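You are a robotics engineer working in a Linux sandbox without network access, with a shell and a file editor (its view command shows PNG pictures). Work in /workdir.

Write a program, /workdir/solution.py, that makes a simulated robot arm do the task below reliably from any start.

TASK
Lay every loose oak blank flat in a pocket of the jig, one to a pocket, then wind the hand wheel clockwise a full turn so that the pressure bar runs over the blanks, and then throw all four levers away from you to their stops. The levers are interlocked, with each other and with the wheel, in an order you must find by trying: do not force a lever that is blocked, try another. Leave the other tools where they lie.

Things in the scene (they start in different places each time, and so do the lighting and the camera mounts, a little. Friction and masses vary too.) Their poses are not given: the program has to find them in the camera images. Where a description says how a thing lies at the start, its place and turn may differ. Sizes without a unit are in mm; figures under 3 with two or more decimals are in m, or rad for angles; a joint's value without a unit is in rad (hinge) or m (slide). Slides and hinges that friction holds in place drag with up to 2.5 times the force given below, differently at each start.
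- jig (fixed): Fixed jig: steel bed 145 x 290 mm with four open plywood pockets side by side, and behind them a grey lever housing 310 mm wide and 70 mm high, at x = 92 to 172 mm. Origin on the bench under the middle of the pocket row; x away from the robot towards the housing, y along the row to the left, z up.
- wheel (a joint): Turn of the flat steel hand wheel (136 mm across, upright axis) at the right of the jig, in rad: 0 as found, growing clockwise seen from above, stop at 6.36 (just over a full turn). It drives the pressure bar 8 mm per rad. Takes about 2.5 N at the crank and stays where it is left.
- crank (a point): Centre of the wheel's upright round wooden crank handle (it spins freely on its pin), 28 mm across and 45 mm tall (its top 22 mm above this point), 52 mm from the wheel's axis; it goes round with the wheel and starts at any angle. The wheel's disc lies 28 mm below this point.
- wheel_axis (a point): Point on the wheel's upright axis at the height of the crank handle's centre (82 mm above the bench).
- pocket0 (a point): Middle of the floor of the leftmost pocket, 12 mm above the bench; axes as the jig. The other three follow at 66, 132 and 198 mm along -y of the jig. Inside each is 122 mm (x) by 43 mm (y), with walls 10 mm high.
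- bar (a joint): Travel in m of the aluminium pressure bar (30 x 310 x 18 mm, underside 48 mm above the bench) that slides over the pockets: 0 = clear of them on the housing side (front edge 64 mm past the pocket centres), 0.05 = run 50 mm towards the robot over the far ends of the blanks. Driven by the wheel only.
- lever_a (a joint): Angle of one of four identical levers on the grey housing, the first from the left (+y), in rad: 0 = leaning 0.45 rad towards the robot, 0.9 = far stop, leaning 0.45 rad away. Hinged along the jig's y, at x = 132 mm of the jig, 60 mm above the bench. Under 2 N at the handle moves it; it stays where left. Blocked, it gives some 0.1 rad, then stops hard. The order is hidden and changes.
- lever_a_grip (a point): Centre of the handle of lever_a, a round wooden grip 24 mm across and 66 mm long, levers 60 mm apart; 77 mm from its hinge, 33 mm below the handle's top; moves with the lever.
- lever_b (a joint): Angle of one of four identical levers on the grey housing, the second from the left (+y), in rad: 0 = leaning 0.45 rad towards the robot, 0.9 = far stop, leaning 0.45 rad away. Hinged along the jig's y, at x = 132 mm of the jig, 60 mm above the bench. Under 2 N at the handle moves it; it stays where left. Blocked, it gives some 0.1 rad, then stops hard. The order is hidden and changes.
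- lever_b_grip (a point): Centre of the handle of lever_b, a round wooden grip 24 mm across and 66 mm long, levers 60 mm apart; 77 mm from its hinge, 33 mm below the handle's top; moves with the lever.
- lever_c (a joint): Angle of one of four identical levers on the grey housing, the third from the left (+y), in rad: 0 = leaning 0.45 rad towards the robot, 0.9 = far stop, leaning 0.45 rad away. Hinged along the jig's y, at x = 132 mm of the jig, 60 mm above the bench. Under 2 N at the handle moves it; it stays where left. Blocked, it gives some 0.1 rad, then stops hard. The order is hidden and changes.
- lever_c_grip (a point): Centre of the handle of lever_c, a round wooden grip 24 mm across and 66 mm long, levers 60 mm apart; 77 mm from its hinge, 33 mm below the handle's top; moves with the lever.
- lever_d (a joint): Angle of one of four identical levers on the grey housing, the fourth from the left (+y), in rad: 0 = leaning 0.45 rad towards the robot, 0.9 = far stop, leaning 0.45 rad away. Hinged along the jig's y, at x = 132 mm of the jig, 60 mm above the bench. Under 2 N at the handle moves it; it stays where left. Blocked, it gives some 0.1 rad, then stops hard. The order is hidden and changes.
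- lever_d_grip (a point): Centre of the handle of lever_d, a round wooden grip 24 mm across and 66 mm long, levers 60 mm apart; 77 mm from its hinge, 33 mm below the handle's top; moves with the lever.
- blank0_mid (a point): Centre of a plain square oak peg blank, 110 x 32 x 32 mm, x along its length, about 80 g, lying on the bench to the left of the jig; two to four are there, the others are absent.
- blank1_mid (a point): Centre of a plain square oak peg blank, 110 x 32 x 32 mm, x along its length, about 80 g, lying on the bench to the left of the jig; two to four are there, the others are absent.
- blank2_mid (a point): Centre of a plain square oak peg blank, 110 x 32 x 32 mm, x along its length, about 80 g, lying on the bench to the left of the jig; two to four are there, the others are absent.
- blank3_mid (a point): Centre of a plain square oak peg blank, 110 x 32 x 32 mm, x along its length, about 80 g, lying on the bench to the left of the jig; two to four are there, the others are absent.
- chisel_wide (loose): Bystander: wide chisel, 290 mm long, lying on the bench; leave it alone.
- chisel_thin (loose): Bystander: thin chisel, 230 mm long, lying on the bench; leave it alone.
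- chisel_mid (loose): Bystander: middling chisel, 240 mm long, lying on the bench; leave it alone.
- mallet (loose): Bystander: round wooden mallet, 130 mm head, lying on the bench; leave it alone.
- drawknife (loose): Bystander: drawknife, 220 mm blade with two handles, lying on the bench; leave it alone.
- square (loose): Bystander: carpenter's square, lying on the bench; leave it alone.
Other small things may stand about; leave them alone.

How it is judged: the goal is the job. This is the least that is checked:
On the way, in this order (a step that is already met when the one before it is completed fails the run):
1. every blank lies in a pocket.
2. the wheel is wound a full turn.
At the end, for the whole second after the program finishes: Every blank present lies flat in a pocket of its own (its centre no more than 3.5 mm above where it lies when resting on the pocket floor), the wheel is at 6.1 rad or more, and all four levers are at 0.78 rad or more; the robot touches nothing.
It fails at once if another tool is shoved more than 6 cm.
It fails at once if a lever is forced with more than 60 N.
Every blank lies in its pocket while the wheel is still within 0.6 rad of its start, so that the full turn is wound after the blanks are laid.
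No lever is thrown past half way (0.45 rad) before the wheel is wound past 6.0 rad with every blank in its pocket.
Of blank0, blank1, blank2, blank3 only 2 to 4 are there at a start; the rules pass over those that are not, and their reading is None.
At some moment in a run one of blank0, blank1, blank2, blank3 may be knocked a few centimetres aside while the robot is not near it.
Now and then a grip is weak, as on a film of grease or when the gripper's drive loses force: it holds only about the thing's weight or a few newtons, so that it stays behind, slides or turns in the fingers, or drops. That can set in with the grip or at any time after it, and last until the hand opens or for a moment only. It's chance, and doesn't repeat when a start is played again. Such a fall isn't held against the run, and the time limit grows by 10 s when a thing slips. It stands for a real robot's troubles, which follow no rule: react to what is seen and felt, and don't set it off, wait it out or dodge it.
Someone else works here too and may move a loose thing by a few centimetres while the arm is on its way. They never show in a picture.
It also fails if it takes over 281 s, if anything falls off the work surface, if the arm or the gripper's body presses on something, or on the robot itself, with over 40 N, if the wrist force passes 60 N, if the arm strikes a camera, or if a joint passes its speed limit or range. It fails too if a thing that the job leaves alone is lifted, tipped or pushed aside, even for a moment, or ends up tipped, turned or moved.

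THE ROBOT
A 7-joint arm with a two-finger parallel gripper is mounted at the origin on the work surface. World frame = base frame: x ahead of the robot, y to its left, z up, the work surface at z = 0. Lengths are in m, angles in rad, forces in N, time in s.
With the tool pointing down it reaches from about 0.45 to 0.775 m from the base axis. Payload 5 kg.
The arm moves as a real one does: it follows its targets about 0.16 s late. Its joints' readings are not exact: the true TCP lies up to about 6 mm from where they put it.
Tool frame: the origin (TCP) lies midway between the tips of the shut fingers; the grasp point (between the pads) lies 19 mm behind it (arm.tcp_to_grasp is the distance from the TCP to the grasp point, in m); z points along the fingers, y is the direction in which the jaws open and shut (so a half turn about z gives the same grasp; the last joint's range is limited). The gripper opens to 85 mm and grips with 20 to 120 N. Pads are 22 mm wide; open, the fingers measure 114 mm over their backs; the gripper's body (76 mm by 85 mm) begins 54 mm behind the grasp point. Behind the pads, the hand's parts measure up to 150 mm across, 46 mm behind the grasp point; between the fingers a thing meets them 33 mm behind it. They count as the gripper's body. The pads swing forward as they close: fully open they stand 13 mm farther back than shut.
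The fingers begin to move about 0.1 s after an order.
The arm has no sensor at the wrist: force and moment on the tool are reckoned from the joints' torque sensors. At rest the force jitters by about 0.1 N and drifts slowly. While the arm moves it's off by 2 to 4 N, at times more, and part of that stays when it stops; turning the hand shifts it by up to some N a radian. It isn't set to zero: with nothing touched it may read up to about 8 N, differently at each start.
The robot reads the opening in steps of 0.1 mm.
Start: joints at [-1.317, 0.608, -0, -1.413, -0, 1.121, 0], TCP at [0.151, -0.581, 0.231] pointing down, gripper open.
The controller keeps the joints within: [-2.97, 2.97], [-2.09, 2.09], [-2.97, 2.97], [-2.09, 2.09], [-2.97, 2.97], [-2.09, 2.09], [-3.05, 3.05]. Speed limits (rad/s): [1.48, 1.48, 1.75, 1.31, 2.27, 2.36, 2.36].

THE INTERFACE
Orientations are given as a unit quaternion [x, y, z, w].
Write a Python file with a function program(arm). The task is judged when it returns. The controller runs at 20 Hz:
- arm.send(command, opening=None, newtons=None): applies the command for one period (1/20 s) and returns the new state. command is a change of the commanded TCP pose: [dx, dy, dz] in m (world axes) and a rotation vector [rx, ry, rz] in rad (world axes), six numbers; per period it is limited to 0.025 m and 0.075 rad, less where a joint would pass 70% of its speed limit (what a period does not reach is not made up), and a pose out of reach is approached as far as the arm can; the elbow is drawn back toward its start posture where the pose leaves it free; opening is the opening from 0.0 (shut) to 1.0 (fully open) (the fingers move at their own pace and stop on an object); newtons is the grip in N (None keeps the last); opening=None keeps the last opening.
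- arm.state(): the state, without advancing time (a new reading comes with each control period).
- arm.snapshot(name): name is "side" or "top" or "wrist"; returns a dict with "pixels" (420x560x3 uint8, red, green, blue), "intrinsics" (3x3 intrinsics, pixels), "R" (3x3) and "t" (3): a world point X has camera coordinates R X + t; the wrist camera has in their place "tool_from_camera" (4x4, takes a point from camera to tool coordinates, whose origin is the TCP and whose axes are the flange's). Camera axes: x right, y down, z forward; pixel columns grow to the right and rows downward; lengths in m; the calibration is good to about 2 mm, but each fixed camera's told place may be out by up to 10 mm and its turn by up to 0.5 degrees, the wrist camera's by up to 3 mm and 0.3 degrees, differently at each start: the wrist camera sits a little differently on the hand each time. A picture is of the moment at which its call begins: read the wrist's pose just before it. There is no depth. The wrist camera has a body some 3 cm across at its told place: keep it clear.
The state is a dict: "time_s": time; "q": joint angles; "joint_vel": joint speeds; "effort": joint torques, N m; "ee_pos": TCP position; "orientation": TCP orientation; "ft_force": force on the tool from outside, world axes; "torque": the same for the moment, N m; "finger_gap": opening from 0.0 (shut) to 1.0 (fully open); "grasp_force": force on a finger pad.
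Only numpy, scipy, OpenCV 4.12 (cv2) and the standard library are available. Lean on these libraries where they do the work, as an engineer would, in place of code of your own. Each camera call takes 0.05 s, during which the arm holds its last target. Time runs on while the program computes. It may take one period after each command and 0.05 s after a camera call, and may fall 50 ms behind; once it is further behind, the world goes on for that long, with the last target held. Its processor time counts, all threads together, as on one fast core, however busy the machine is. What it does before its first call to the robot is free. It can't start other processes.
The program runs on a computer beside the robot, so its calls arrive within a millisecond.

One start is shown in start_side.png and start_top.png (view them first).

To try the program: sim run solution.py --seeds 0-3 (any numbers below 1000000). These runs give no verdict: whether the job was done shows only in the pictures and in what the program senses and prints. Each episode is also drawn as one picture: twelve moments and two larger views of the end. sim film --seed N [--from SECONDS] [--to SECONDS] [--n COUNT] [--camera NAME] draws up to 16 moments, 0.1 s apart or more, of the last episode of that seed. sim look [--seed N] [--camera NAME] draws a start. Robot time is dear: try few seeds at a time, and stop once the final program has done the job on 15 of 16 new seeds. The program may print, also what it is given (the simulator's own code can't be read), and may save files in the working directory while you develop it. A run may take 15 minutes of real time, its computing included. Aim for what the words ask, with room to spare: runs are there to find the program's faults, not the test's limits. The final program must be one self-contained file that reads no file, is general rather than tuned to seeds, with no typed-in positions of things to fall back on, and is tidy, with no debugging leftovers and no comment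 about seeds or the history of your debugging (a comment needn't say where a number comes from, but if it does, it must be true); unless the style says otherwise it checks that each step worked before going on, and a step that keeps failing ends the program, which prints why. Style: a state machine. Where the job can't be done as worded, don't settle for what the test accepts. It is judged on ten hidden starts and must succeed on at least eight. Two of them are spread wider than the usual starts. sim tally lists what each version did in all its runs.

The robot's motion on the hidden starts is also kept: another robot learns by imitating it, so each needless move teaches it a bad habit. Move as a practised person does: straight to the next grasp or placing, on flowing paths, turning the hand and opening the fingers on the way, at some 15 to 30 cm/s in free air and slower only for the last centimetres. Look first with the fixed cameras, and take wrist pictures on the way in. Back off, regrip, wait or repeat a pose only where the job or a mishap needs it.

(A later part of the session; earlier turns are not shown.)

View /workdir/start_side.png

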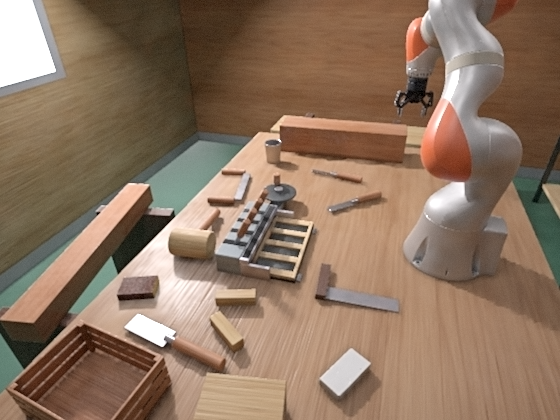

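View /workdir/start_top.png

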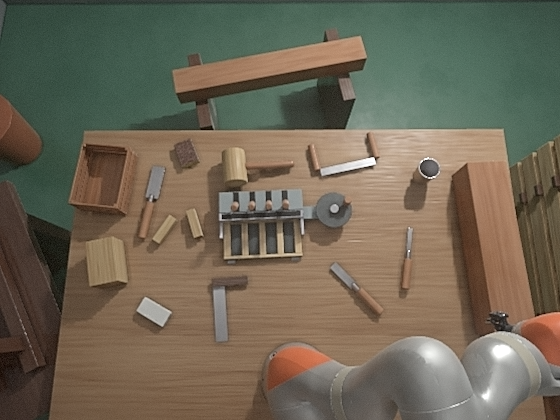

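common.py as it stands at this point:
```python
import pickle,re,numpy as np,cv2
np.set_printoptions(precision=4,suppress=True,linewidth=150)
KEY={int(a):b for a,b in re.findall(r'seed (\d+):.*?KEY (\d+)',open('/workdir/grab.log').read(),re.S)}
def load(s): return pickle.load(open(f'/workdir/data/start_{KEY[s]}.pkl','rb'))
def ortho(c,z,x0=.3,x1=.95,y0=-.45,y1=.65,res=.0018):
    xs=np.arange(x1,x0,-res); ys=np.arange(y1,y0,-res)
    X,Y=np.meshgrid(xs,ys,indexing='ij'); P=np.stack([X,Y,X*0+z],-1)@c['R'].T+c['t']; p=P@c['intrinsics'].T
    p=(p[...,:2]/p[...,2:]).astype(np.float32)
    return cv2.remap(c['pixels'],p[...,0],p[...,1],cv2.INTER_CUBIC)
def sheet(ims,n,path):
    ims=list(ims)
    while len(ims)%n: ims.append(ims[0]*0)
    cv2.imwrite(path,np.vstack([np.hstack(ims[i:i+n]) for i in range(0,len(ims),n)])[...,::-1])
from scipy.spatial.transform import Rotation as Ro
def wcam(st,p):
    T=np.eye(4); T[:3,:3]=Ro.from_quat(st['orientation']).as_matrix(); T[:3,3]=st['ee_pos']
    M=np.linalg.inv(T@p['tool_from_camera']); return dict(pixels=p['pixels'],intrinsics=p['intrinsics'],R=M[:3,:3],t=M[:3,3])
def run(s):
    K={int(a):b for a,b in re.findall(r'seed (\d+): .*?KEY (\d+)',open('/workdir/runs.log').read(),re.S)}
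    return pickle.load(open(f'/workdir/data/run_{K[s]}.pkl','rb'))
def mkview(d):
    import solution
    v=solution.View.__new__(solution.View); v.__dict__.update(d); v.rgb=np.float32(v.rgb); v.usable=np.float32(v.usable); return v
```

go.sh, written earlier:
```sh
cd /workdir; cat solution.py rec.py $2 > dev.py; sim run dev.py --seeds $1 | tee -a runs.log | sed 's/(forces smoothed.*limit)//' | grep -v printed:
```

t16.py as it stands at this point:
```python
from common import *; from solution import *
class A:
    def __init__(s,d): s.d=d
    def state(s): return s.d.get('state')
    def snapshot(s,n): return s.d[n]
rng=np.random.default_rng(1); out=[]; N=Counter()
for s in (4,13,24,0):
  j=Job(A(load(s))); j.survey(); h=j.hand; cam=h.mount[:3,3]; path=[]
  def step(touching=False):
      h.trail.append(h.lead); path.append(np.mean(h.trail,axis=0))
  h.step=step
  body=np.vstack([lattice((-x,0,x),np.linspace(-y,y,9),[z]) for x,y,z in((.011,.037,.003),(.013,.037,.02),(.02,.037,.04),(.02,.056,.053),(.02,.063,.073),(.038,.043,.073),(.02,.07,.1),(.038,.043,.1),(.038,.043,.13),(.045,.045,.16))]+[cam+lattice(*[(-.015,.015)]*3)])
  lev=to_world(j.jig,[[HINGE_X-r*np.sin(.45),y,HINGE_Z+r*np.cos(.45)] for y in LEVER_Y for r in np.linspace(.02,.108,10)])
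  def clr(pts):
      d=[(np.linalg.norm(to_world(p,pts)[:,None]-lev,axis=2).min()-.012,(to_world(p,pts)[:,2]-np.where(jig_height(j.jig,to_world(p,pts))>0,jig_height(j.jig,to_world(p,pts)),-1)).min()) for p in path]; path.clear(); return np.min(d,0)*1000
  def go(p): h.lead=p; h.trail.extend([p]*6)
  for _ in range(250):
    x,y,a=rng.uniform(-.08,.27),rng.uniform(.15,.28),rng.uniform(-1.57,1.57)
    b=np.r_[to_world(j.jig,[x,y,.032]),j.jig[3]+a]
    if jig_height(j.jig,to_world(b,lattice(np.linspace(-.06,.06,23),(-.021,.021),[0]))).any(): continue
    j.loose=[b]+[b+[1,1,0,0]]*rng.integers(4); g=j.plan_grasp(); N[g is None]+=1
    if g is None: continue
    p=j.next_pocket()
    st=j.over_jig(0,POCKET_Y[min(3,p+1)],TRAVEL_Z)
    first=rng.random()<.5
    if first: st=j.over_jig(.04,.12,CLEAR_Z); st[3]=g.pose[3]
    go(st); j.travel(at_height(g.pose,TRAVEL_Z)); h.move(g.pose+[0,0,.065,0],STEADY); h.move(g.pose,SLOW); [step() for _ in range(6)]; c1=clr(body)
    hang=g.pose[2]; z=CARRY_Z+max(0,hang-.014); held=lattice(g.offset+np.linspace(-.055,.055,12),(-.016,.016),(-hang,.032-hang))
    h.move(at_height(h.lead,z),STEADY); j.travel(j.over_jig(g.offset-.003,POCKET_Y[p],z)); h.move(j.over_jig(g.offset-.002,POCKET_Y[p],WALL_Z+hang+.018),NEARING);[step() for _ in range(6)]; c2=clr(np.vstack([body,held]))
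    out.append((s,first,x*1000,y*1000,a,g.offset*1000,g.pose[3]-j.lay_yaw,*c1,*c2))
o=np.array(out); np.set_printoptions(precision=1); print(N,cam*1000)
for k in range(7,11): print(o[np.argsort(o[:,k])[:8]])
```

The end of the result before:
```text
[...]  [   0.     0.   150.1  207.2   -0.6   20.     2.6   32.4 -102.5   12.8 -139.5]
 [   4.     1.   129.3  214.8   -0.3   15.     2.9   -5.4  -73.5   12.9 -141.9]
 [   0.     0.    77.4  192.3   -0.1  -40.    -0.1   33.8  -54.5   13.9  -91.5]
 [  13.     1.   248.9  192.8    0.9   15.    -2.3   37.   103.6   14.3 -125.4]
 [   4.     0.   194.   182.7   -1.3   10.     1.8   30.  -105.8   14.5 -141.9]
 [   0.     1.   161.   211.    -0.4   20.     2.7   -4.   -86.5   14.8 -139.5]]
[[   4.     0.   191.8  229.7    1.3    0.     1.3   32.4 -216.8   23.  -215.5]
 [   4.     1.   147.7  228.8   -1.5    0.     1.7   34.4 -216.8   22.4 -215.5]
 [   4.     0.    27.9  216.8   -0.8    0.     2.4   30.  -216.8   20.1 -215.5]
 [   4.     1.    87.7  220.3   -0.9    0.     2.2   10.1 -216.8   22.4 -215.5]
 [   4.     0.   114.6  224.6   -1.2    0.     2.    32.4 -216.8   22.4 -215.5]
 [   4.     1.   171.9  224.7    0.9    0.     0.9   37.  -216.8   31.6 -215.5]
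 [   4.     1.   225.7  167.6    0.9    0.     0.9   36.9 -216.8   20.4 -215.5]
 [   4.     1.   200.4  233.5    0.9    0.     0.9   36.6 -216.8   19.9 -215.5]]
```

```bash
cd /workdir && sed -i 's/cam=h.mount\[:3,3\]; path/cam=h.mount[:3,3]*[1,-1,-1]; path/' t16.py && python3 t16.py; sed -n 731,762p solution.py
```

```text
Counter({False: 668, True: 20}) [ 77.8  -9.8 142.5]
[[  0.    1.   38.1 191.3   0.    0.    0.   29.2 -31.   29.2 -29.7]
 [  0.    0.    4.5 198.6  -0.4   0.    2.8  29.3  19.   17.5  18. ]
 [  0.    0.  264.5 208.1  -0.7   0.    2.4  30.   80.   17.7  18. ]
 [  0.    0.   73.5 211.6  -0.3  20.    2.8  30.   39.   11.8   4. ]
 [  0.    0.  120.1 249.1  -0.1   0.    3.   30.   80.   20.1  18. ]
 [  0.    0.    8.3 257.8   1.    0.    1.   30.   80.   17.7  18. ]
 [  0.    0.  231.8 188.6  -1.    0.    2.2  30.   80.   17.7  18. ]
 [  0.    0.  135.9 272.6  -1.4   0.    1.7  30.   80.   20.1  18. ]]
[[ 24.    1.   11.4 192.1   0.1   0.    0.1  38.3 -31.   28.1 -29.7]
 [  4.    1.    4.  193.2   0.2   0.    0.2  36.7 -31.   25.5 -29.7]
 [  0.    1.   38.1 191.3   0.    0.    0.   29.2 -31.   29.2 -29.7]
 [  4.    0.  -11.1 181.7  -0.    0.   -0.   50.6  -5.   37.1  -3.7]
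 [ 13.    1.  -71.2 179.    0.4  -5.    0.4  41.6  -5.   42.1  -3.7]
 [  4.    1.  219.6 178.7  -1.    0.    2.1  51.2   2.1  29.7   3.5]
 [  0.    0.  -72.3 170.7   0.1   0.    0.1  50.8   4.   37.5   5.3]
 [ 24.    0.  -63.6 181.   -0.2 -23.4   2.9  46.9   4.   41.7   5.3]]
[[ 24.    1.   96.6 208.8  -0.5  20.    2.7  47.6  17.   11.8   4. ]
 [  0.    0.   73.5 211.6  -0.3  20.    2.8  30.   39.   11.8   4. ]
 [  0.    0.  150.1 207.2  -0.6  20.    2.6  32.4  17.   12.8   4. ]
 [  4.    1.  129.3 214.8  -0.3  15.    2.9  44.8  17.9  12.9   4. ]
 [  0.    0.   77.4 192.3  -0.1 -40.   -0.1  33.8  17.   13.9   4. ]
 [ 13.    1.  248.9 192.8   0.9  15.   -2.3  37.  103.6  14.3  18. ]
 [  4.    0.  194.  182.7  -1.3  10.    1.8  30.   17.9  14.5   3.7]
 [  0.    1.  161.  211.   -0.4  20.    2.7  49.8  17.   14.8   4. ]]
[[  0.    1.   38.1 191.3   0.    0.    0.   29.2 -31.   29.2 -29.7]
 [ 24.    1.   11.4 192.1   0.1   0.    0.1  38.3 -31.   28.1 -29.7]
 [  4.    1.    4.  193.2   0.2   0.    0.2  36.7 -31.   25.5 -29.7]
 [ 13.    1.  -71.2 179.    0.4  -5.    0.4  41.6  -5.   42.1  -3.7]
 [  4.    0.  -11.1 181.7  -0.    0.   -0.   50.6  -5.   37.1  -3.7]
 [  4.    1.  219.6 178.7  -1.    0.    2.1  51.2   2.1  29.7   3.5]
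 [  4.    1.  183.7 193.9  -1.2  10.    2.   49.3  17.   21.8   3.7]
 [  4.    0.  194.  182.7  -1.3  10.    1.8  30.   17.9  14.5   3.7]]
        return free[:len(self.loose)][-1]

    def in_lane(self, pose):
        """Whether a pose lies in the lane along the pockets, before the levers."""
        x, y, _ = to_local(self.jig, pose[:3])
        return x < HINGE_X and y < 0.16

    def way_out(self, inner, outer, z):
        """Waypoints at the height z that lead from the lane round the levers to a pose outside it."""
        (x0, y0, _), (x1, y1, _) = (to_local(self.jig, pose[:3]) for pose in (inner, outer))
        y = min(GATE_Y, y1) if x1 < 0.04 else GATE_Y
        gate = self.over_jig(min(0.005, np.interp(y, (y0, max(y, y1)), (x0, x1))), y, 0)
        share = apart(gate, inner) / (apart(gate, inner) + apart(gate, outer))
        gate[2:] = z, inner[3] + np.clip(share * (outer[3] - inner[3]), -0.7, 0.7)
        if x1 < HINGE_X or y1 > GATE_Y:
            return [gate]
        corner = self.over_jig(x1 - 0.02, GATE_Y, 0)
        share = apart(corner, gate) / (apart(corner, gate) + apart(corner, outer))
        corner[2:] = z, gate[3] + share * (outer[3] - gate[3])
        return [gate, corner]

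    def travel(self, goal, stop=None):
        """Go to goal, round the levers if the way leads into or out of the lane."""
        start, waypoints = self.hand.lead, []
        if self.in_lane(start) and not self.in_lane(goal):
            waypoints = self.way_out(start, goal, goal[2])
        elif self.in_lane(goal) and not self.in_lane(start):
            waypoints = self.way_out(goal, start, goal[2])[::-1]
        return all(self.hand.move(pose, FAST, stop) for pose in [*waypoints, goal])

    def can_reach(self, pose):
        """Whether the arm can take a low pose, with hand and camera clear of the levers."""
```

```bash
cd /workdir && bash go.sh 1002; sim film --seed 1002 --from 22 --to 33 --n 16 --camera wrist
```

```text
seed 1002: ran (65.65 s, 0.05 s of it while the program computed)
  peaks : {'wrist_N': 21.29, 'joint_speed': 0.6}; upsets: ['blank0 knocked at 50.0 s']
    Done: blanks laid, wheel wound, levers thrown.
    KEY 6202380 filled {0, 1, 2, 3} maxq7 3.0395 maxq4 2.045
    survey@0.1  | cross_jig@0.1 [466.   20.5   0.   75.6] | pick@3.4  | lay@6.0 [464.8  14.7  -0.9  65.6] | inspect@11.2 [0.9 0.3 1. ] | pick@11.9  | lay@16.3 [464.6  14.6  -1.3  64.8] | inspect@20.8 [1.5 0.1 0.7] | pick@21.4  | lay@27.3 [464.6  14.2  -1.3  65.4] | inspect@31.6 [ 1.9 -0.2  1.4] | pick@32.3  | lay@36.5 [464.6  14.2  -1.3  65.4] | inspect@40.9 [2.  0.3 2.3] | pass_pockets@41.6  | take_crank@42.6  | wind@45.0 6.485 | leave_crank@49.4 6.354 | try_lever@50.8 [150.2 -89.9] | try_lever@53.6 [150.  -29.9] | try_lever@56.9 [150.  30.] | try_lever@60.0 [150.5  90.1] | withdraw@63.3 
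seed 1002 drawn, picture: /workdir/pics/film_92_1002.png
1 run
picture: /workdir/pics/part_7_1002.png
```

View /workdir/pics/part_7_1002.png

```bash
cd /workdir && awk 'length>110' solution.py; python3 -m pyflakes solution.py 2>&1 | head; grep -n -i "seed\|debug\|pickle\|open(" solution.py; cat fin.py
```

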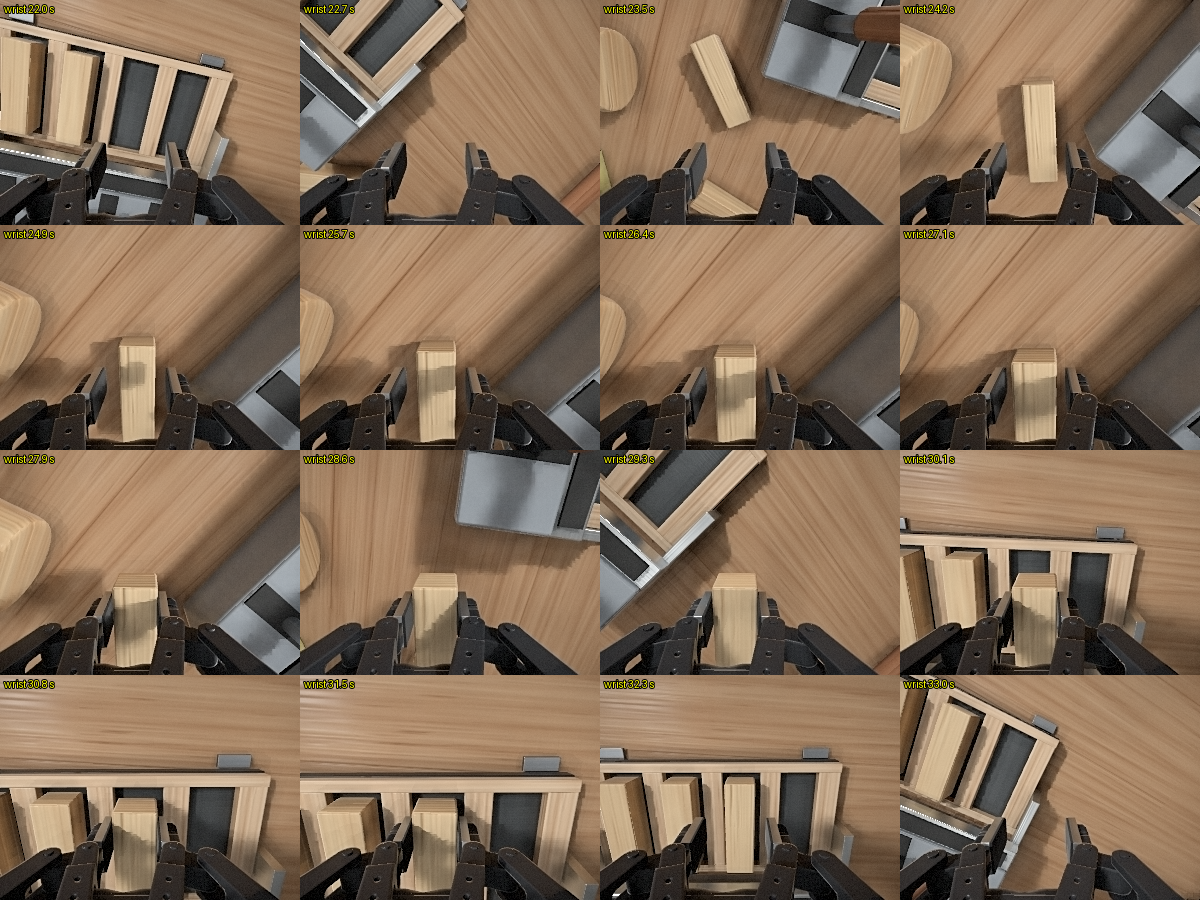

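```text
import re,sys,cv2,numpy as np
P=re.findall(r'picture: (\S+)',open(sys.argv[1]).read()); I=[]
for p in P:
    a=cv2.imread(p); b=np.hstack([np.vstack([a[:225,:300],a[450:675,900:]]),a[675:,:600],a[675:,660:1060]]); cv2.putText(b,p[-8:-4],(5,45),0,.8,(255,255,255),2); I.append(b)
cv2.imwrite('a.png',np.vstack([np.hstack(I[i:i+2]) for i in range(0,len(I),2)]))
```

```bash
cd /workdir && md5sum solution.py; sim run solution.py --seeds 2000-2007 | tee f2.log | sed 's/(forces smoothed.*limit)//' | grep -v "printed:\|drawn"; python3 fin.py f2.log
```

```text
1178aa4629d89428452690fc5e40abd8  solution.py
seed 2000: ran (58.8 s, 0.05 s of it while the program computed)
  peaks : {'wrist_N': 24.92, 'joint_speed': 0.66}; upsets: ['blank1 was moved 18 mm at 3.3 s', 'blank2 knocked at 56.1 s']
    Done: blanks laid, wheel wound, levers thrown.
seed 2001: ran (53.25 s)
  peaks : {'wrist_N': 26.12, 'joint_speed': 0.69}
    Done: blanks laid, wheel wound, levers thrown.
seed 2002: ran (55.1 s, 0.05 s of it while the program computed)
  peaks : {'wrist_N': 23.84, 'joint_speed': 0.61}
    Done: blanks laid, wheel wound, levers thrown.
seed 2003: ran (63.0 s, 0.05 s of it while the program computed)
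  peaks : {'wrist_N': 26.21, 'joint_speed': 0.57}
    Done: blanks laid, wheel wound, levers thrown.
seed 2004: ran (65.8 s)
  peaks : {'wrist_N': 28.66, 'joint_speed': 0.62}; upsets: ['blank0 was moved 35 mm at 3.4 s', 'blank0 knocked at 40.4 s']
    Done: blanks laid, wheel wound, levers thrown.
seed 2005: ran (56.06 s, 0.06 s of it while the program computed)
  peaks : {'wrist_N': 48.53, 'joint_speed': 0.62}; upsets: ['blank0 was moved 27 mm at 4.0 s', 'blank0 knocked at 27.4 s']
    Done: blanks laid, wheel wound, levers thrown.
seed 2006: ran (71.7 s, 0.05 s of it while the program computed)
  peaks : {'wrist_N': 26.14, 'joint_speed': 0.62}; upsets: ['blank0 was moved 24 mm at 3.6 s', 'blank1 knocked at 50.0 s']
    6.0 s: a blank slipped from the fingers
    Done: blanks laid, wheel wound, levers thrown.
seed 2007: ran (71.65 s)
  peaks : {'wrist_N': 24.6, 'joint_speed': 0.58}; upsets: ['blank0 was moved 34 mm at 4.3 s', 'blank1 knocked at 35.7 s']
    23.8 s: a blank slipped from the fingers
    Done: blanks laid, wheel wound, levers thrown.
8 run
```

View /workdir/a.png

```bash
cd /workdir && sim film --seed 2005 --from 4 --to 34 --n 16 --camera wrist;  sim film --seed 2005 --from 34 --to 56 --n 16 --camera wrist
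```

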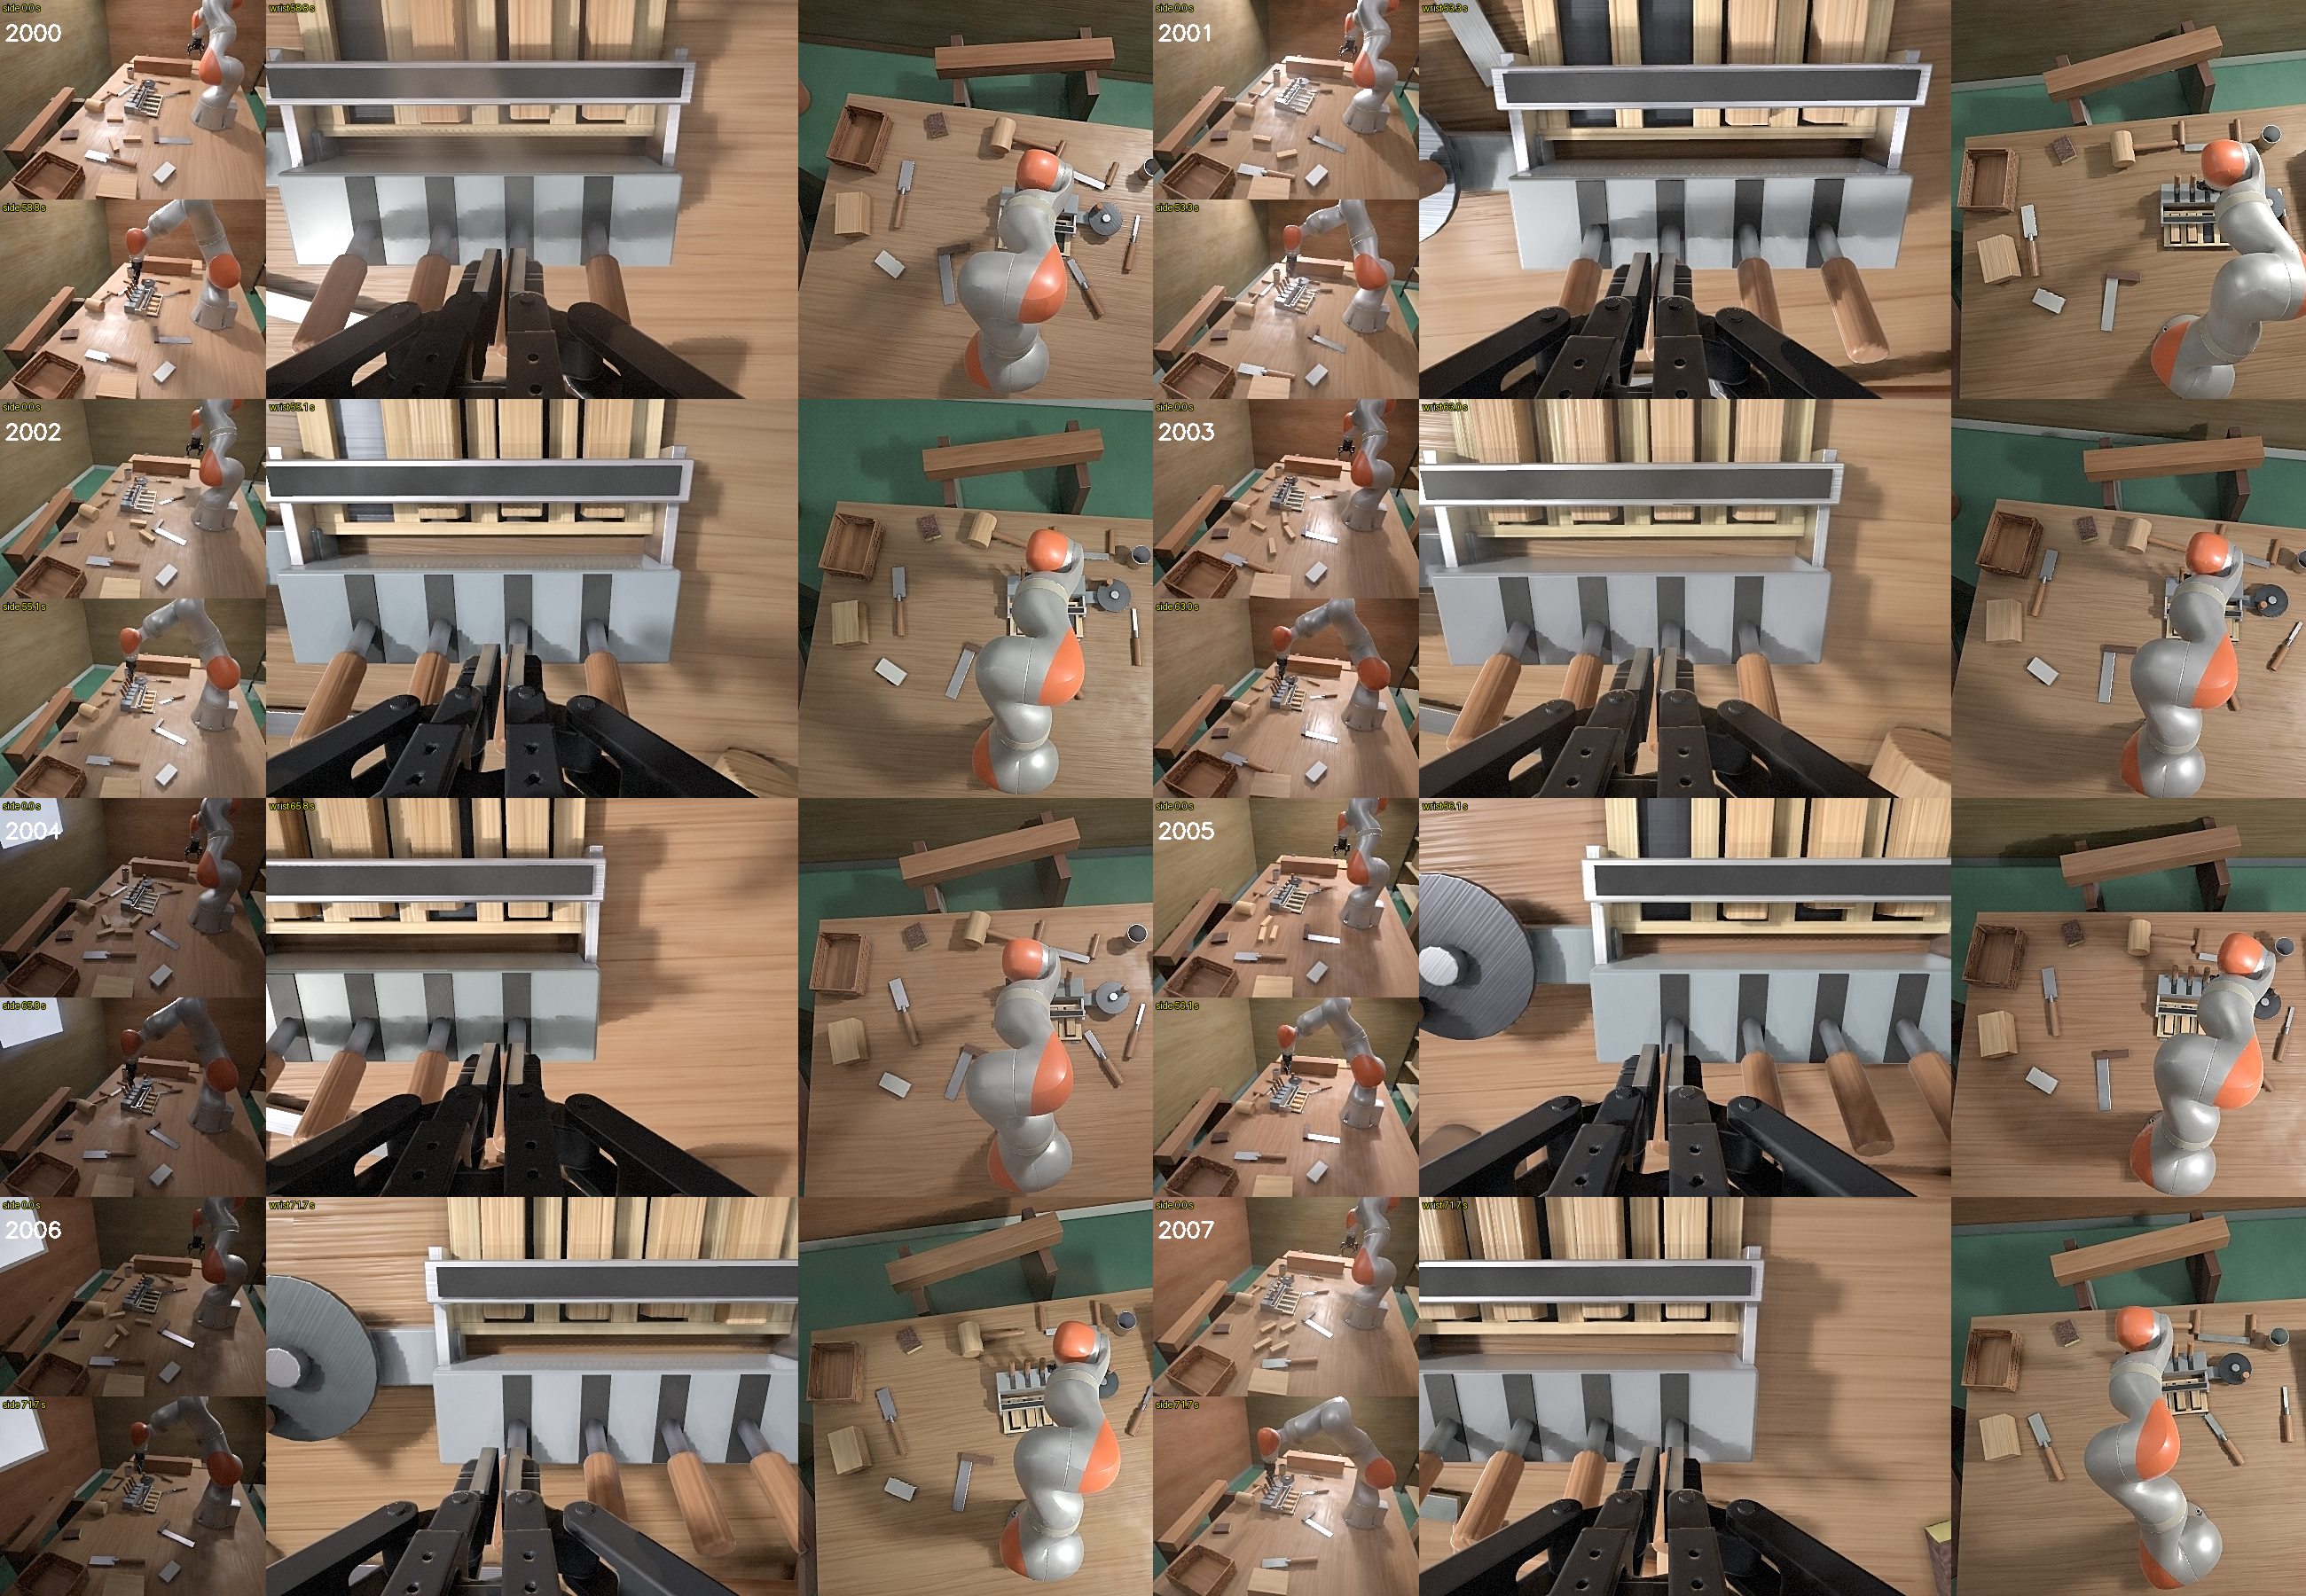

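```text
picture: /workdir/pics/part_8_2005.png
picture: /workdir/pics/part_9_2005.png
```

```bash
cd /workdir && bash go.sh 2005; cat tr.py; python3 - <<'EOF'
import sys; sys.path.insert(0,'/workdir')
from common import *; import glob,os
r=pickle.load(open(max(glob.glob('/workdir/data/run_*'),key=os.path.getmtime),'rb')); L=r['log']
F=np.array([l[3]['ft_force'] for l in L]); n=np.linalg.norm(F-F[0],axis=1)
for i in np.where(n>12)[0]: print(L[i][0],round(L[i][3]['time_s'],2),F[i]-F[0],np.array(L[i][3]['ee_pos']),L[i][3]['finger_gap']*85)
EOF
```

```text
seed 2005: ran (56.45 s, 0.05 s of it while the program computed)
  peaks : {'wrist_N': 27.3, 'joint_speed': 0.62}; upsets: ['blank0 was moved 27 mm at 4.0 s', 'blank0 knocked at 27.5 s']
    Done: blanks laid, wheel wound, levers thrown.
    KEY 5895571 filled {0, 1, 2} maxq7 3.0397 maxq4 1.957
    survey@0.1  | cross_jig@0.1 [457.  -83.1   0.  -62.7] | pick@3.0  | lay@6.1 [455.8 -83.6  -2.  -64.8] | inspect@9.9 [1.4 0.4 0.2] | pick@10.6  | lay@14.2 [456.1 -84.3  -2.5 -64.7] | inspect@18.0 [0.8 0.4 1.5] | pick@18.7  | lay@22.2 [456.1 -84.3  -2.5 -64.7] | inspect@25.9 [1.7 0.4 0.6] | pass_pockets@26.6  | take_crank@27.6  | wind@30.4 6.485 | leave_crank@34.7 6.361 | try_lever@36.4 [ 74.7 -90. ] | try_lever@37.9 [149.9 -29.9] | try_lever@40.8 [ 74.1 -90. ] | try_lever@42.6 [74.1 30. ] | try_lever@44.5 [150.6  90. ] | try_lever@47.4 [150.3  30. ] | try_lever@50.6 [149.7 -89.9] | withdraw@54.1 
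seed 2005 drawn, picture: /workdir/pics/film_101_2005.png
1 run
from common import *; from solution import *; import sys
np.set_printoptions(precision=1)
r=run(int(sys.argv[1])); a,b=map(float,sys.argv[2:4]); k=int(sys.argv[4]) if len(sys.argv)>4 else 1
for n,c,o,s in r['log'][::k]:
    if a<=s['time_s']<=b: print(n,'%.2f'%s['time_s'],to_local(r['jig'],s['ee_pos'])*1000,'F',s['ft_force'],'gap %.1f %.0f'%(s['finger_gap']*85,s['grasp_force']))
wind 32.15 [-3.0245 -4.6553 11.2133] [ 0.479  -0.3403  0.0811] 26.19274004683841
wind 32.2 [-4.8266 -4.0087 11.5745] [ 0.4808 -0.3359  0.0811] 26.19274004683841
wind 32.25 [-4.9669 -2.971  12.9967] [ 0.483  -0.3318  0.0811] 26.19274004683841
wind 32.35 [-3.7347 -2.5411 11.2444] [ 0.4884 -0.3242  0.0811] 26.19274004683841
wind 32.45 [-6.3671 -0.0962 10.3202] [ 0.4951 -0.3177  0.0811] 26.19274004683841
wind 34.7 [10.0858  7.0426 -0.5653] [ 0.5622 -0.3972  0.081 ] 26.19274004683841
leave_crank 34.75 [13.0576  9.6955 -1.6986] [ 0.562  -0.3973  0.081 ] 26.19274004683841
leave_crank 34.8 [12.0448  7.027  -2.1046] [ 0.5621 -0.3972  0.081 ] 26.19274004683841
try_lever 37.75 [-11.775    1.9344   8.7237] [ 0.5217 -0.1787  0.1355] 3.980269320843091
try_lever 37.8 [-14.2033   1.5522  11.5888] [ 0.5228 -0.1787  0.1355] 3.980269320843091
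try_lever 37.85 [-17.0709   1.4833  14.0685] [ 0.5238 -0.1788  0.1355] 3.980269320843091
try_lever 37.9 [-19.3811   1.5941  16.3331] [ 0.5248 -0.1789  0.1356] 3.980269320843091
try_lever 37.95 [-20.1081   2.2665  18.7136] [ 0.5256 -0.1789  0.1356] 3.980269320843091
try_lever 38.0 [-9.9414  1.0926  9.132 ] [ 0.5248 -0.1789  0.1355] 3.980269320843091
try_lever 40.75 [-12.4029   1.4761   0.1274] [ 0.6033 -0.1238  0.1352] 3.980269320843091
try_lever 40.8 [-17.7412   1.7791   1.7697] [ 0.6037 -0.1238  0.1351] 3.980269320843091
try_lever 40.85 [-20.4818   1.7571   3.717 ] [ 0.6039 -0.1238  0.135 ] 3.980269320843091
try_lever 42.55 [-12.5119   0.6747   8.6532] [ 0.5222 -0.1787  0.1355] 3.980269320843091
try_lever 42.6 [-15.968    1.1027  11.7759] [ 0.5231 -0.1788  0.1355] 3.980269320843091
try_lever 42.65 [-18.9897   2.0957  14.9411] [ 0.5242 -0.1788  0.1356] 3.980269320843091
try_lever 42.7 [-19.6411   1.5212  17.522 ] [ 0.525  -0.1789  0.1356] 3.980269320843091
try_lever 42.75 [-10.0899   0.6316   7.7628] [ 0.5242 -0.1789  0.1355] 3.980269320843091
try_lever 44.25 [-9.7178  0.6794  7.0325] [ 0.5275 -0.0588  0.1355] 3.980269320843091
try_lever 44.3 [-9.4973  0.2453  7.3883] [ 0.5287 -0.0589  0.1355] 3.980269320843091
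try_lever 44.35 [-13.6134   0.4844  10.3078] [ 0.5299 -0.0589  0.1355] 3.980269320843091
try_lever 44.4 [-16.6829   0.3191  12.7204] [ 0.5309 -0.059   0.1355] 3.980269320843091
try_lever 44.45 [-19.2341   0.3669  15.4354] [ 0.5319 -0.0591  0.1355] 3.980269320843091
try_lever 44.5 [-18.9216   0.16    17.4966] [ 0.5328 -0.0591  0.1355] 3.980269320843091
try_lever 44.55 [-8.8075 -0.4373  8.2442] [ 0.532  -0.0591  0.1355] 3.980269320843091
try_lever 47.35 [-16.1979   1.3133   1.9504] [ 0.6118 -0.0041  0.1352] 3.980269320843091
try_lever 47.4 [-21.8566   1.4955   3.8432] [ 0.6122 -0.0041  0.1351] 3.980269320843091
try_lever 47.45 [-24.9354   1.0636   6.1086] [ 0.6124 -0.0041  0.135 ] 3.980269320843091
try_lever 47.5 [-14.1914   0.4608   5.7274] [ 0.6117 -0.0041  0.1349] 3.980269320843091
try_lever 50.6 [-16.1099   0.923    0.3061] [ 0.6077 -0.064   0.1352] 3.980269320843091
try_lever 50.65 [-21.71     1.4156   2.3215] [ 0.608  -0.064   0.1351] 3.980269320843091
try_lever 50.7 [-24.2779   1.1068   4.9688] [ 0.6082 -0.064   0.135 ] 3.980269320843091
try_lever 50.75 [-11.6575   1.4152   4.2136] [ 0.6075 -0.0639  0.1349] 3.980269320843091
try_lever 54.05 [-12.1841   2.0281  -2.2882] [ 0.5993 -0.1836  0.1353] 3.980269320843091
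try_lever 54.1 [-17.5071   2.3828  -0.5262] [ 0.5997 -0.1837  0.1352] 3.980269320843091
withdraw 54.15 [-20.0301   2.3965   1.3823] [ 0.5999 -0.1837  0.1351] 3.980269320843091
```

```bash
cd /workdir && python3 - <<'EOF'
from common import *; import glob,os
np.set_printoptions(precision=1)
for f in sorted(glob.glob('data/run_*'),key=os.path.getmtime):
    L=pickle.load(open(f,'rb'))['log']
    F=np.array([l[3]['ft_force'] for l in L]); n=np.linalg.norm(F-F[0],axis=1); names=np.array([l[0] for l in L])
    g=[l[3]['grasp_force'] for l in L if l[0]=='wind']
    print(f[9:-4],{k:round(n[names==k].max()) for k in('pick','lay','take_crank','wind','leave_crank','try_lever') if (names==k).any()}, g and (round(min(g)),round(max(g))))
EOF
python3 tr.py 2005 5.3 6.3; python3 tr.py 2005 29.2 30.6
```

View /workdir/pics/part_8_2005.png

View /workdir/pics/part_9_2005.png

```text
5766736 {'pick': 11, 'lay': 9, 'take_crank': 13, 'wind': 32, 'leave_crank': 29, 'try_lever': 24} (49, 52)
5488441 {'pick': 13, 'lay': 9, 'take_crank': 11, 'wind': 19, 'leave_crank': 30, 'try_lever': 26} (49, 50)
6237056 {'pick': 18, 'lay': 14, 'take_crank': 12, 'wind': 23, 'leave_crank': 29, 'try_lever': 31} (50, 51)
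5575543 {'pick': 18, 'lay': 61, 'take_crank': 11, 'wind': 20, 'leave_crank': 26, 'try_lever': 26} (49, 51)
6069202 {'pick': 14, 'lay': 11, 'take_crank': 10, 'wind': 29, 'leave_crank': 38, 'try_lever': 23} (50, 51)
5854342 {'pick': 10, 'lay': 32, 'take_crank': 9, 'wind': 14, 'leave_crank': 18, 'try_lever': 21} (49, 50)
5626638 {'pick': 10, 'lay': 6, 'take_crank': 12, 'wind': 21, 'leave_crank': 27, 'try_lever': 26} (49, 50)
5867560 {'pick': 8, 'lay': 18, 'take_crank': 11, 'wind': 19, 'leave_crank': 22, 'try_lever': 23} (49, 51)
5922223 {'pick': 10, 'lay': 7, 'take_crank': 12, 'wind': 17, 'leave_crank': 23, 'try_lever': 28} (49, 50)
5761718 {'pick': 7, 'lay': 7, 'take_crank': 9, 'wind': 21, 'leave_crank': 25, 'try_lever': 28} (50, 50)
5880206 {'pick': 10, 'lay': 6} []
6089382 {'pick': 7, 'lay': 5, 'take_crank': 10, 'wind': 16, 'leave_crank': 22, 'try_lever': 23} (49, 50)
6139071 {'pick': 9, 'lay': 9, 'take_crank': 12, 'wind': 15, 'leave_crank': 21, 'try_lever': 24} (49, 50)
5471120 {'pick': 13, 'lay': 7, 'take_crank': 23, 'wind': 22, 'leave_crank': 25, 'try_lever': 24} (48, 50)
6078986 {'pick': 9, 'lay': 18, 'take_crank': 9, 'wind': 16, 'leave_crank': 20, 'try_lever': 23} (49, 50)
5688089 {'pick': 12, 'lay': 13, 'take_crank': 24, 'wind': 16, 'leave_crank': 16, 'try_lever': 33} (50, 51)
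5885892 {'pick': 13, 'lay': 52, 'take_crank': 16, 'wind': 24, 'leave_crank': 31, 'try_lever': 23} (49, 50)
5881723 {'pick': 10, 'lay': 54, 'take_crank': 8, 'wind': 10, 'leave_crank': 4, 'try_lever': 32} (0, 50)
5980165 {'pick': 12, 'lay': 9, 'take_crank': 10, 'wind': 17, 'leave_crank': 10, 'try_lever': 27} (0, 50)
6172111 {'pick': 7, 'lay': 6, 'take_crank': 15, 'wind': 19, 'leave_crank': 25, 'try_lever': 28} (0, 50)
5969659 {'pick': 11, 'lay': 7, 'take_crank': 14, 'wind': 14, 'leave_crank': 14, 'try_lever': 30} (4, 50)
5591405 {'pick': 8, 'lay': 6, 'take_crank': 13, 'wind': 16, 'leave_crank': 17, 'try_lever': 27} (49, 50)
5692470 {'pick': 6, 'lay': 23, 'take_crank': 13, 'wind': 14, 'leave_crank': 19, 'try_lever': 33} (49, 50)
5838600 {'pick': 9, 'lay': 8, 'take_crank': 12, 'wind': 21, 'leave_crank': 27, 'try_lever': 29} (49, 51)
6202380 {'pick': 10, 'lay': 7, 'take_crank': 23, 'wind': 22, 'leave_crank': 18, 'try_lever': 24} (48, 50)
5895571 {'pick': 5, 'lay': 6, 'take_crank': 9, 'wind': 14, 'leave_crank': 16, 'try_lever': 28} (50, 51)
pick 5.30 [127.3 308.3  42.3] F [-0.4  1.   1.4] gap 44.9 0
pick 5.35 [127.3 308.3  38.7] F [0.9 1.1 1.8] gap 44.9 0
pick 5.40 [127.3 308.3  35.2] F [-0.7  1.2  1.3] gap 44.9 0
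pick 5.45 [127.4 308.3  31.7] F [-0.1  1.6  2.3] gap 44.9 0
pick 5.50 [127.4 308.3  28.3] F [-0.7  0.6  1.5] gap 44.9 0
pick 5.55 [127.3 308.3  25.3] F [-0.2  0.3  1.7] gap 44.9 0
pick 5.60 [127.3 308.2  22.7] F [0.3 0.3 1.5] gap 44.9 0
pick 5.65 [127.3 308.2  20.6] F [-0.4  0.   1.3] gap 44.9 0
pick 5.70 [127.3 308.2  19. ] F [-0.5  0.6  0.6] gap 44.9 0
pick 5.75 [127.3 308.2  17.9] F [-0.3  1.   0.5] gap 44.9 0
pick 5.80 [127.4 308.2  17.3] F [0.2 0.8 0.5] gap 44.9 0
pick 5.85 [127.4 308.2  16.9] F [0.4 0.8 0.2] gap 44.9 0
pick 5.90 [127.4 308.2  16.7] F [0.2 1.  0.4] gap 44.9 0
pick 5.95 [127.4 308.2  16.6] F [-0.1  0.8  0.5] gap 39.2 0
pick 6.00 [127.4 308.2  16.5] F [2.  1.4 2.8] gap 31.8 2
pick 6.05 [127.5 308.3  16.6] F [0.3 0.5 4.1] gap 31.3 21
pick 6.10 [127.5 308.3  16.6] F [-0.   0.4  4.6] gap 31.3 21
lay 6.15 [127.5 308.3  16.6] F [0.5 0.6 2.4] gap 31.3 20
lay 6.20 [127.4 308.2  16.9] F [ 0.2  0.4 -1.2] gap 31.3 20
lay 6.25 [127.3 308.2  17.7] F [ 0.4  0.6 -1.8] gap 31.3 20
lay 6.30 [127.3 308.2  19.6] F [ 0.8  0.5 -2.3] gap 31.3 20
take_crank 29.20 [ 128.  -300.8  127.1] F [0.5 0.7 1.8] gap 42.0 0
take_crank 29.25 [ 128.3 -301.1  123.7] F [0.1 0.3 2.3] gap 42.0 0
take_crank 29.30 [ 128.6 -301.4  120.3] F [0.7 0.1 1.7] gap 42.0 0
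take_crank 29.35 [ 128.8 -301.6  116.9] F [-0.2  0.4  2.8] gap 42.0 0
take_crank 29.40 [ 128.9 -301.7  113.5] F [ 0.2 -0.1  2.7] gap 42.0 0
take_crank 29.45 [ 129.  -301.8  110. ] F [-0.2  0.1  3.5] gap 42.0 0
take_crank 29.50 [ 129.1 -301.8  106.6] F [ 0.2 -0.4  2. ] gap 42.0 0
take_crank 29.55 [ 129.1 -301.9  103.1] F [-0.2  0.8  0.6] gap 42.0 0
take_crank 29.60 [ 129.1 -301.9   99.6] F [-0.9  1.5  2.5] gap 42.0 0
take_crank 29.65 [ 129.1 -301.9   96.2] F [0.7 1.6 0.9] gap 42.0 0
take_crank 29.70 [ 129.1 -301.9   93.1] F [0.6 1.  1.9] gap 42.0 0
take_crank 29.75 [ 129.1 -301.9   90.3] F [0. 0. 1.] gap 42.0 0
take_crank 29.80 [ 129.1 -301.8   88. ] F [-0.3  0.2  1.2] gap 42.0 0
take_crank 29.85 [ 129.1 -301.8   86.1] F [-1.   0.4  1.7] gap 42.0 0
take_crank 29.90 [ 129.1 -301.8   84.9] F [-0.8  0.5  1. ] gap 42.0 0
take_crank 29.95 [ 129.1 -301.8   84.1] F [-1.   0.5  1.6] gap 42.0 0
take_crank 30.00 [ 129.1 -301.8   83.6] F [-0.3  0.3  2.1] gap 42.0 0
take_crank 30.05 [ 129.1 -301.8   83.3] F [-0.5  0.3  2.1] gap 42.0 0
take_crank 30.15 [ 129.1 -301.8   83.1] F [-0.9  0.6  1.8] gap 36.1 0
take_crank 30.20 [ 129.1 -301.9   83. ] F [-1.8  0.   4. ] gap 28.8 2
take_crank 30.25 [ 129.2 -302.4   83.4] F [-2.4 -1.8  8. ] gap 26.2 51
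take_crank 30.30 [ 129.2 -302.3   83.4] F [-2.3 -2.6  8.5] gap 26.2 51
take_crank 30.35 [ 129.2 -302.3   83.3] F [-2.3 -2.6  8.6] gap 26.2 51
wind 30.40 [ 129.2 -302.3   83.3] F [-2.2 -2.3  8.7] gap 26.2 51
wind 30.45 [ 129.1 -302.4   83.3] F [-0.9 -0.1  9. ] gap 26.2 51
wind 30.50 [ 129.  -302.6   83.3] F [1.8 3.4 8.8] gap 26.2 51
wind 30.55 [ 128.4 -303.3   83.3] F [1.6 3.6 8.5] gap 26.2 51
wind 30.60 [ 127.2 -304.6   83.3] F [3.3 3.8 8.4] gap 26.2 51
```

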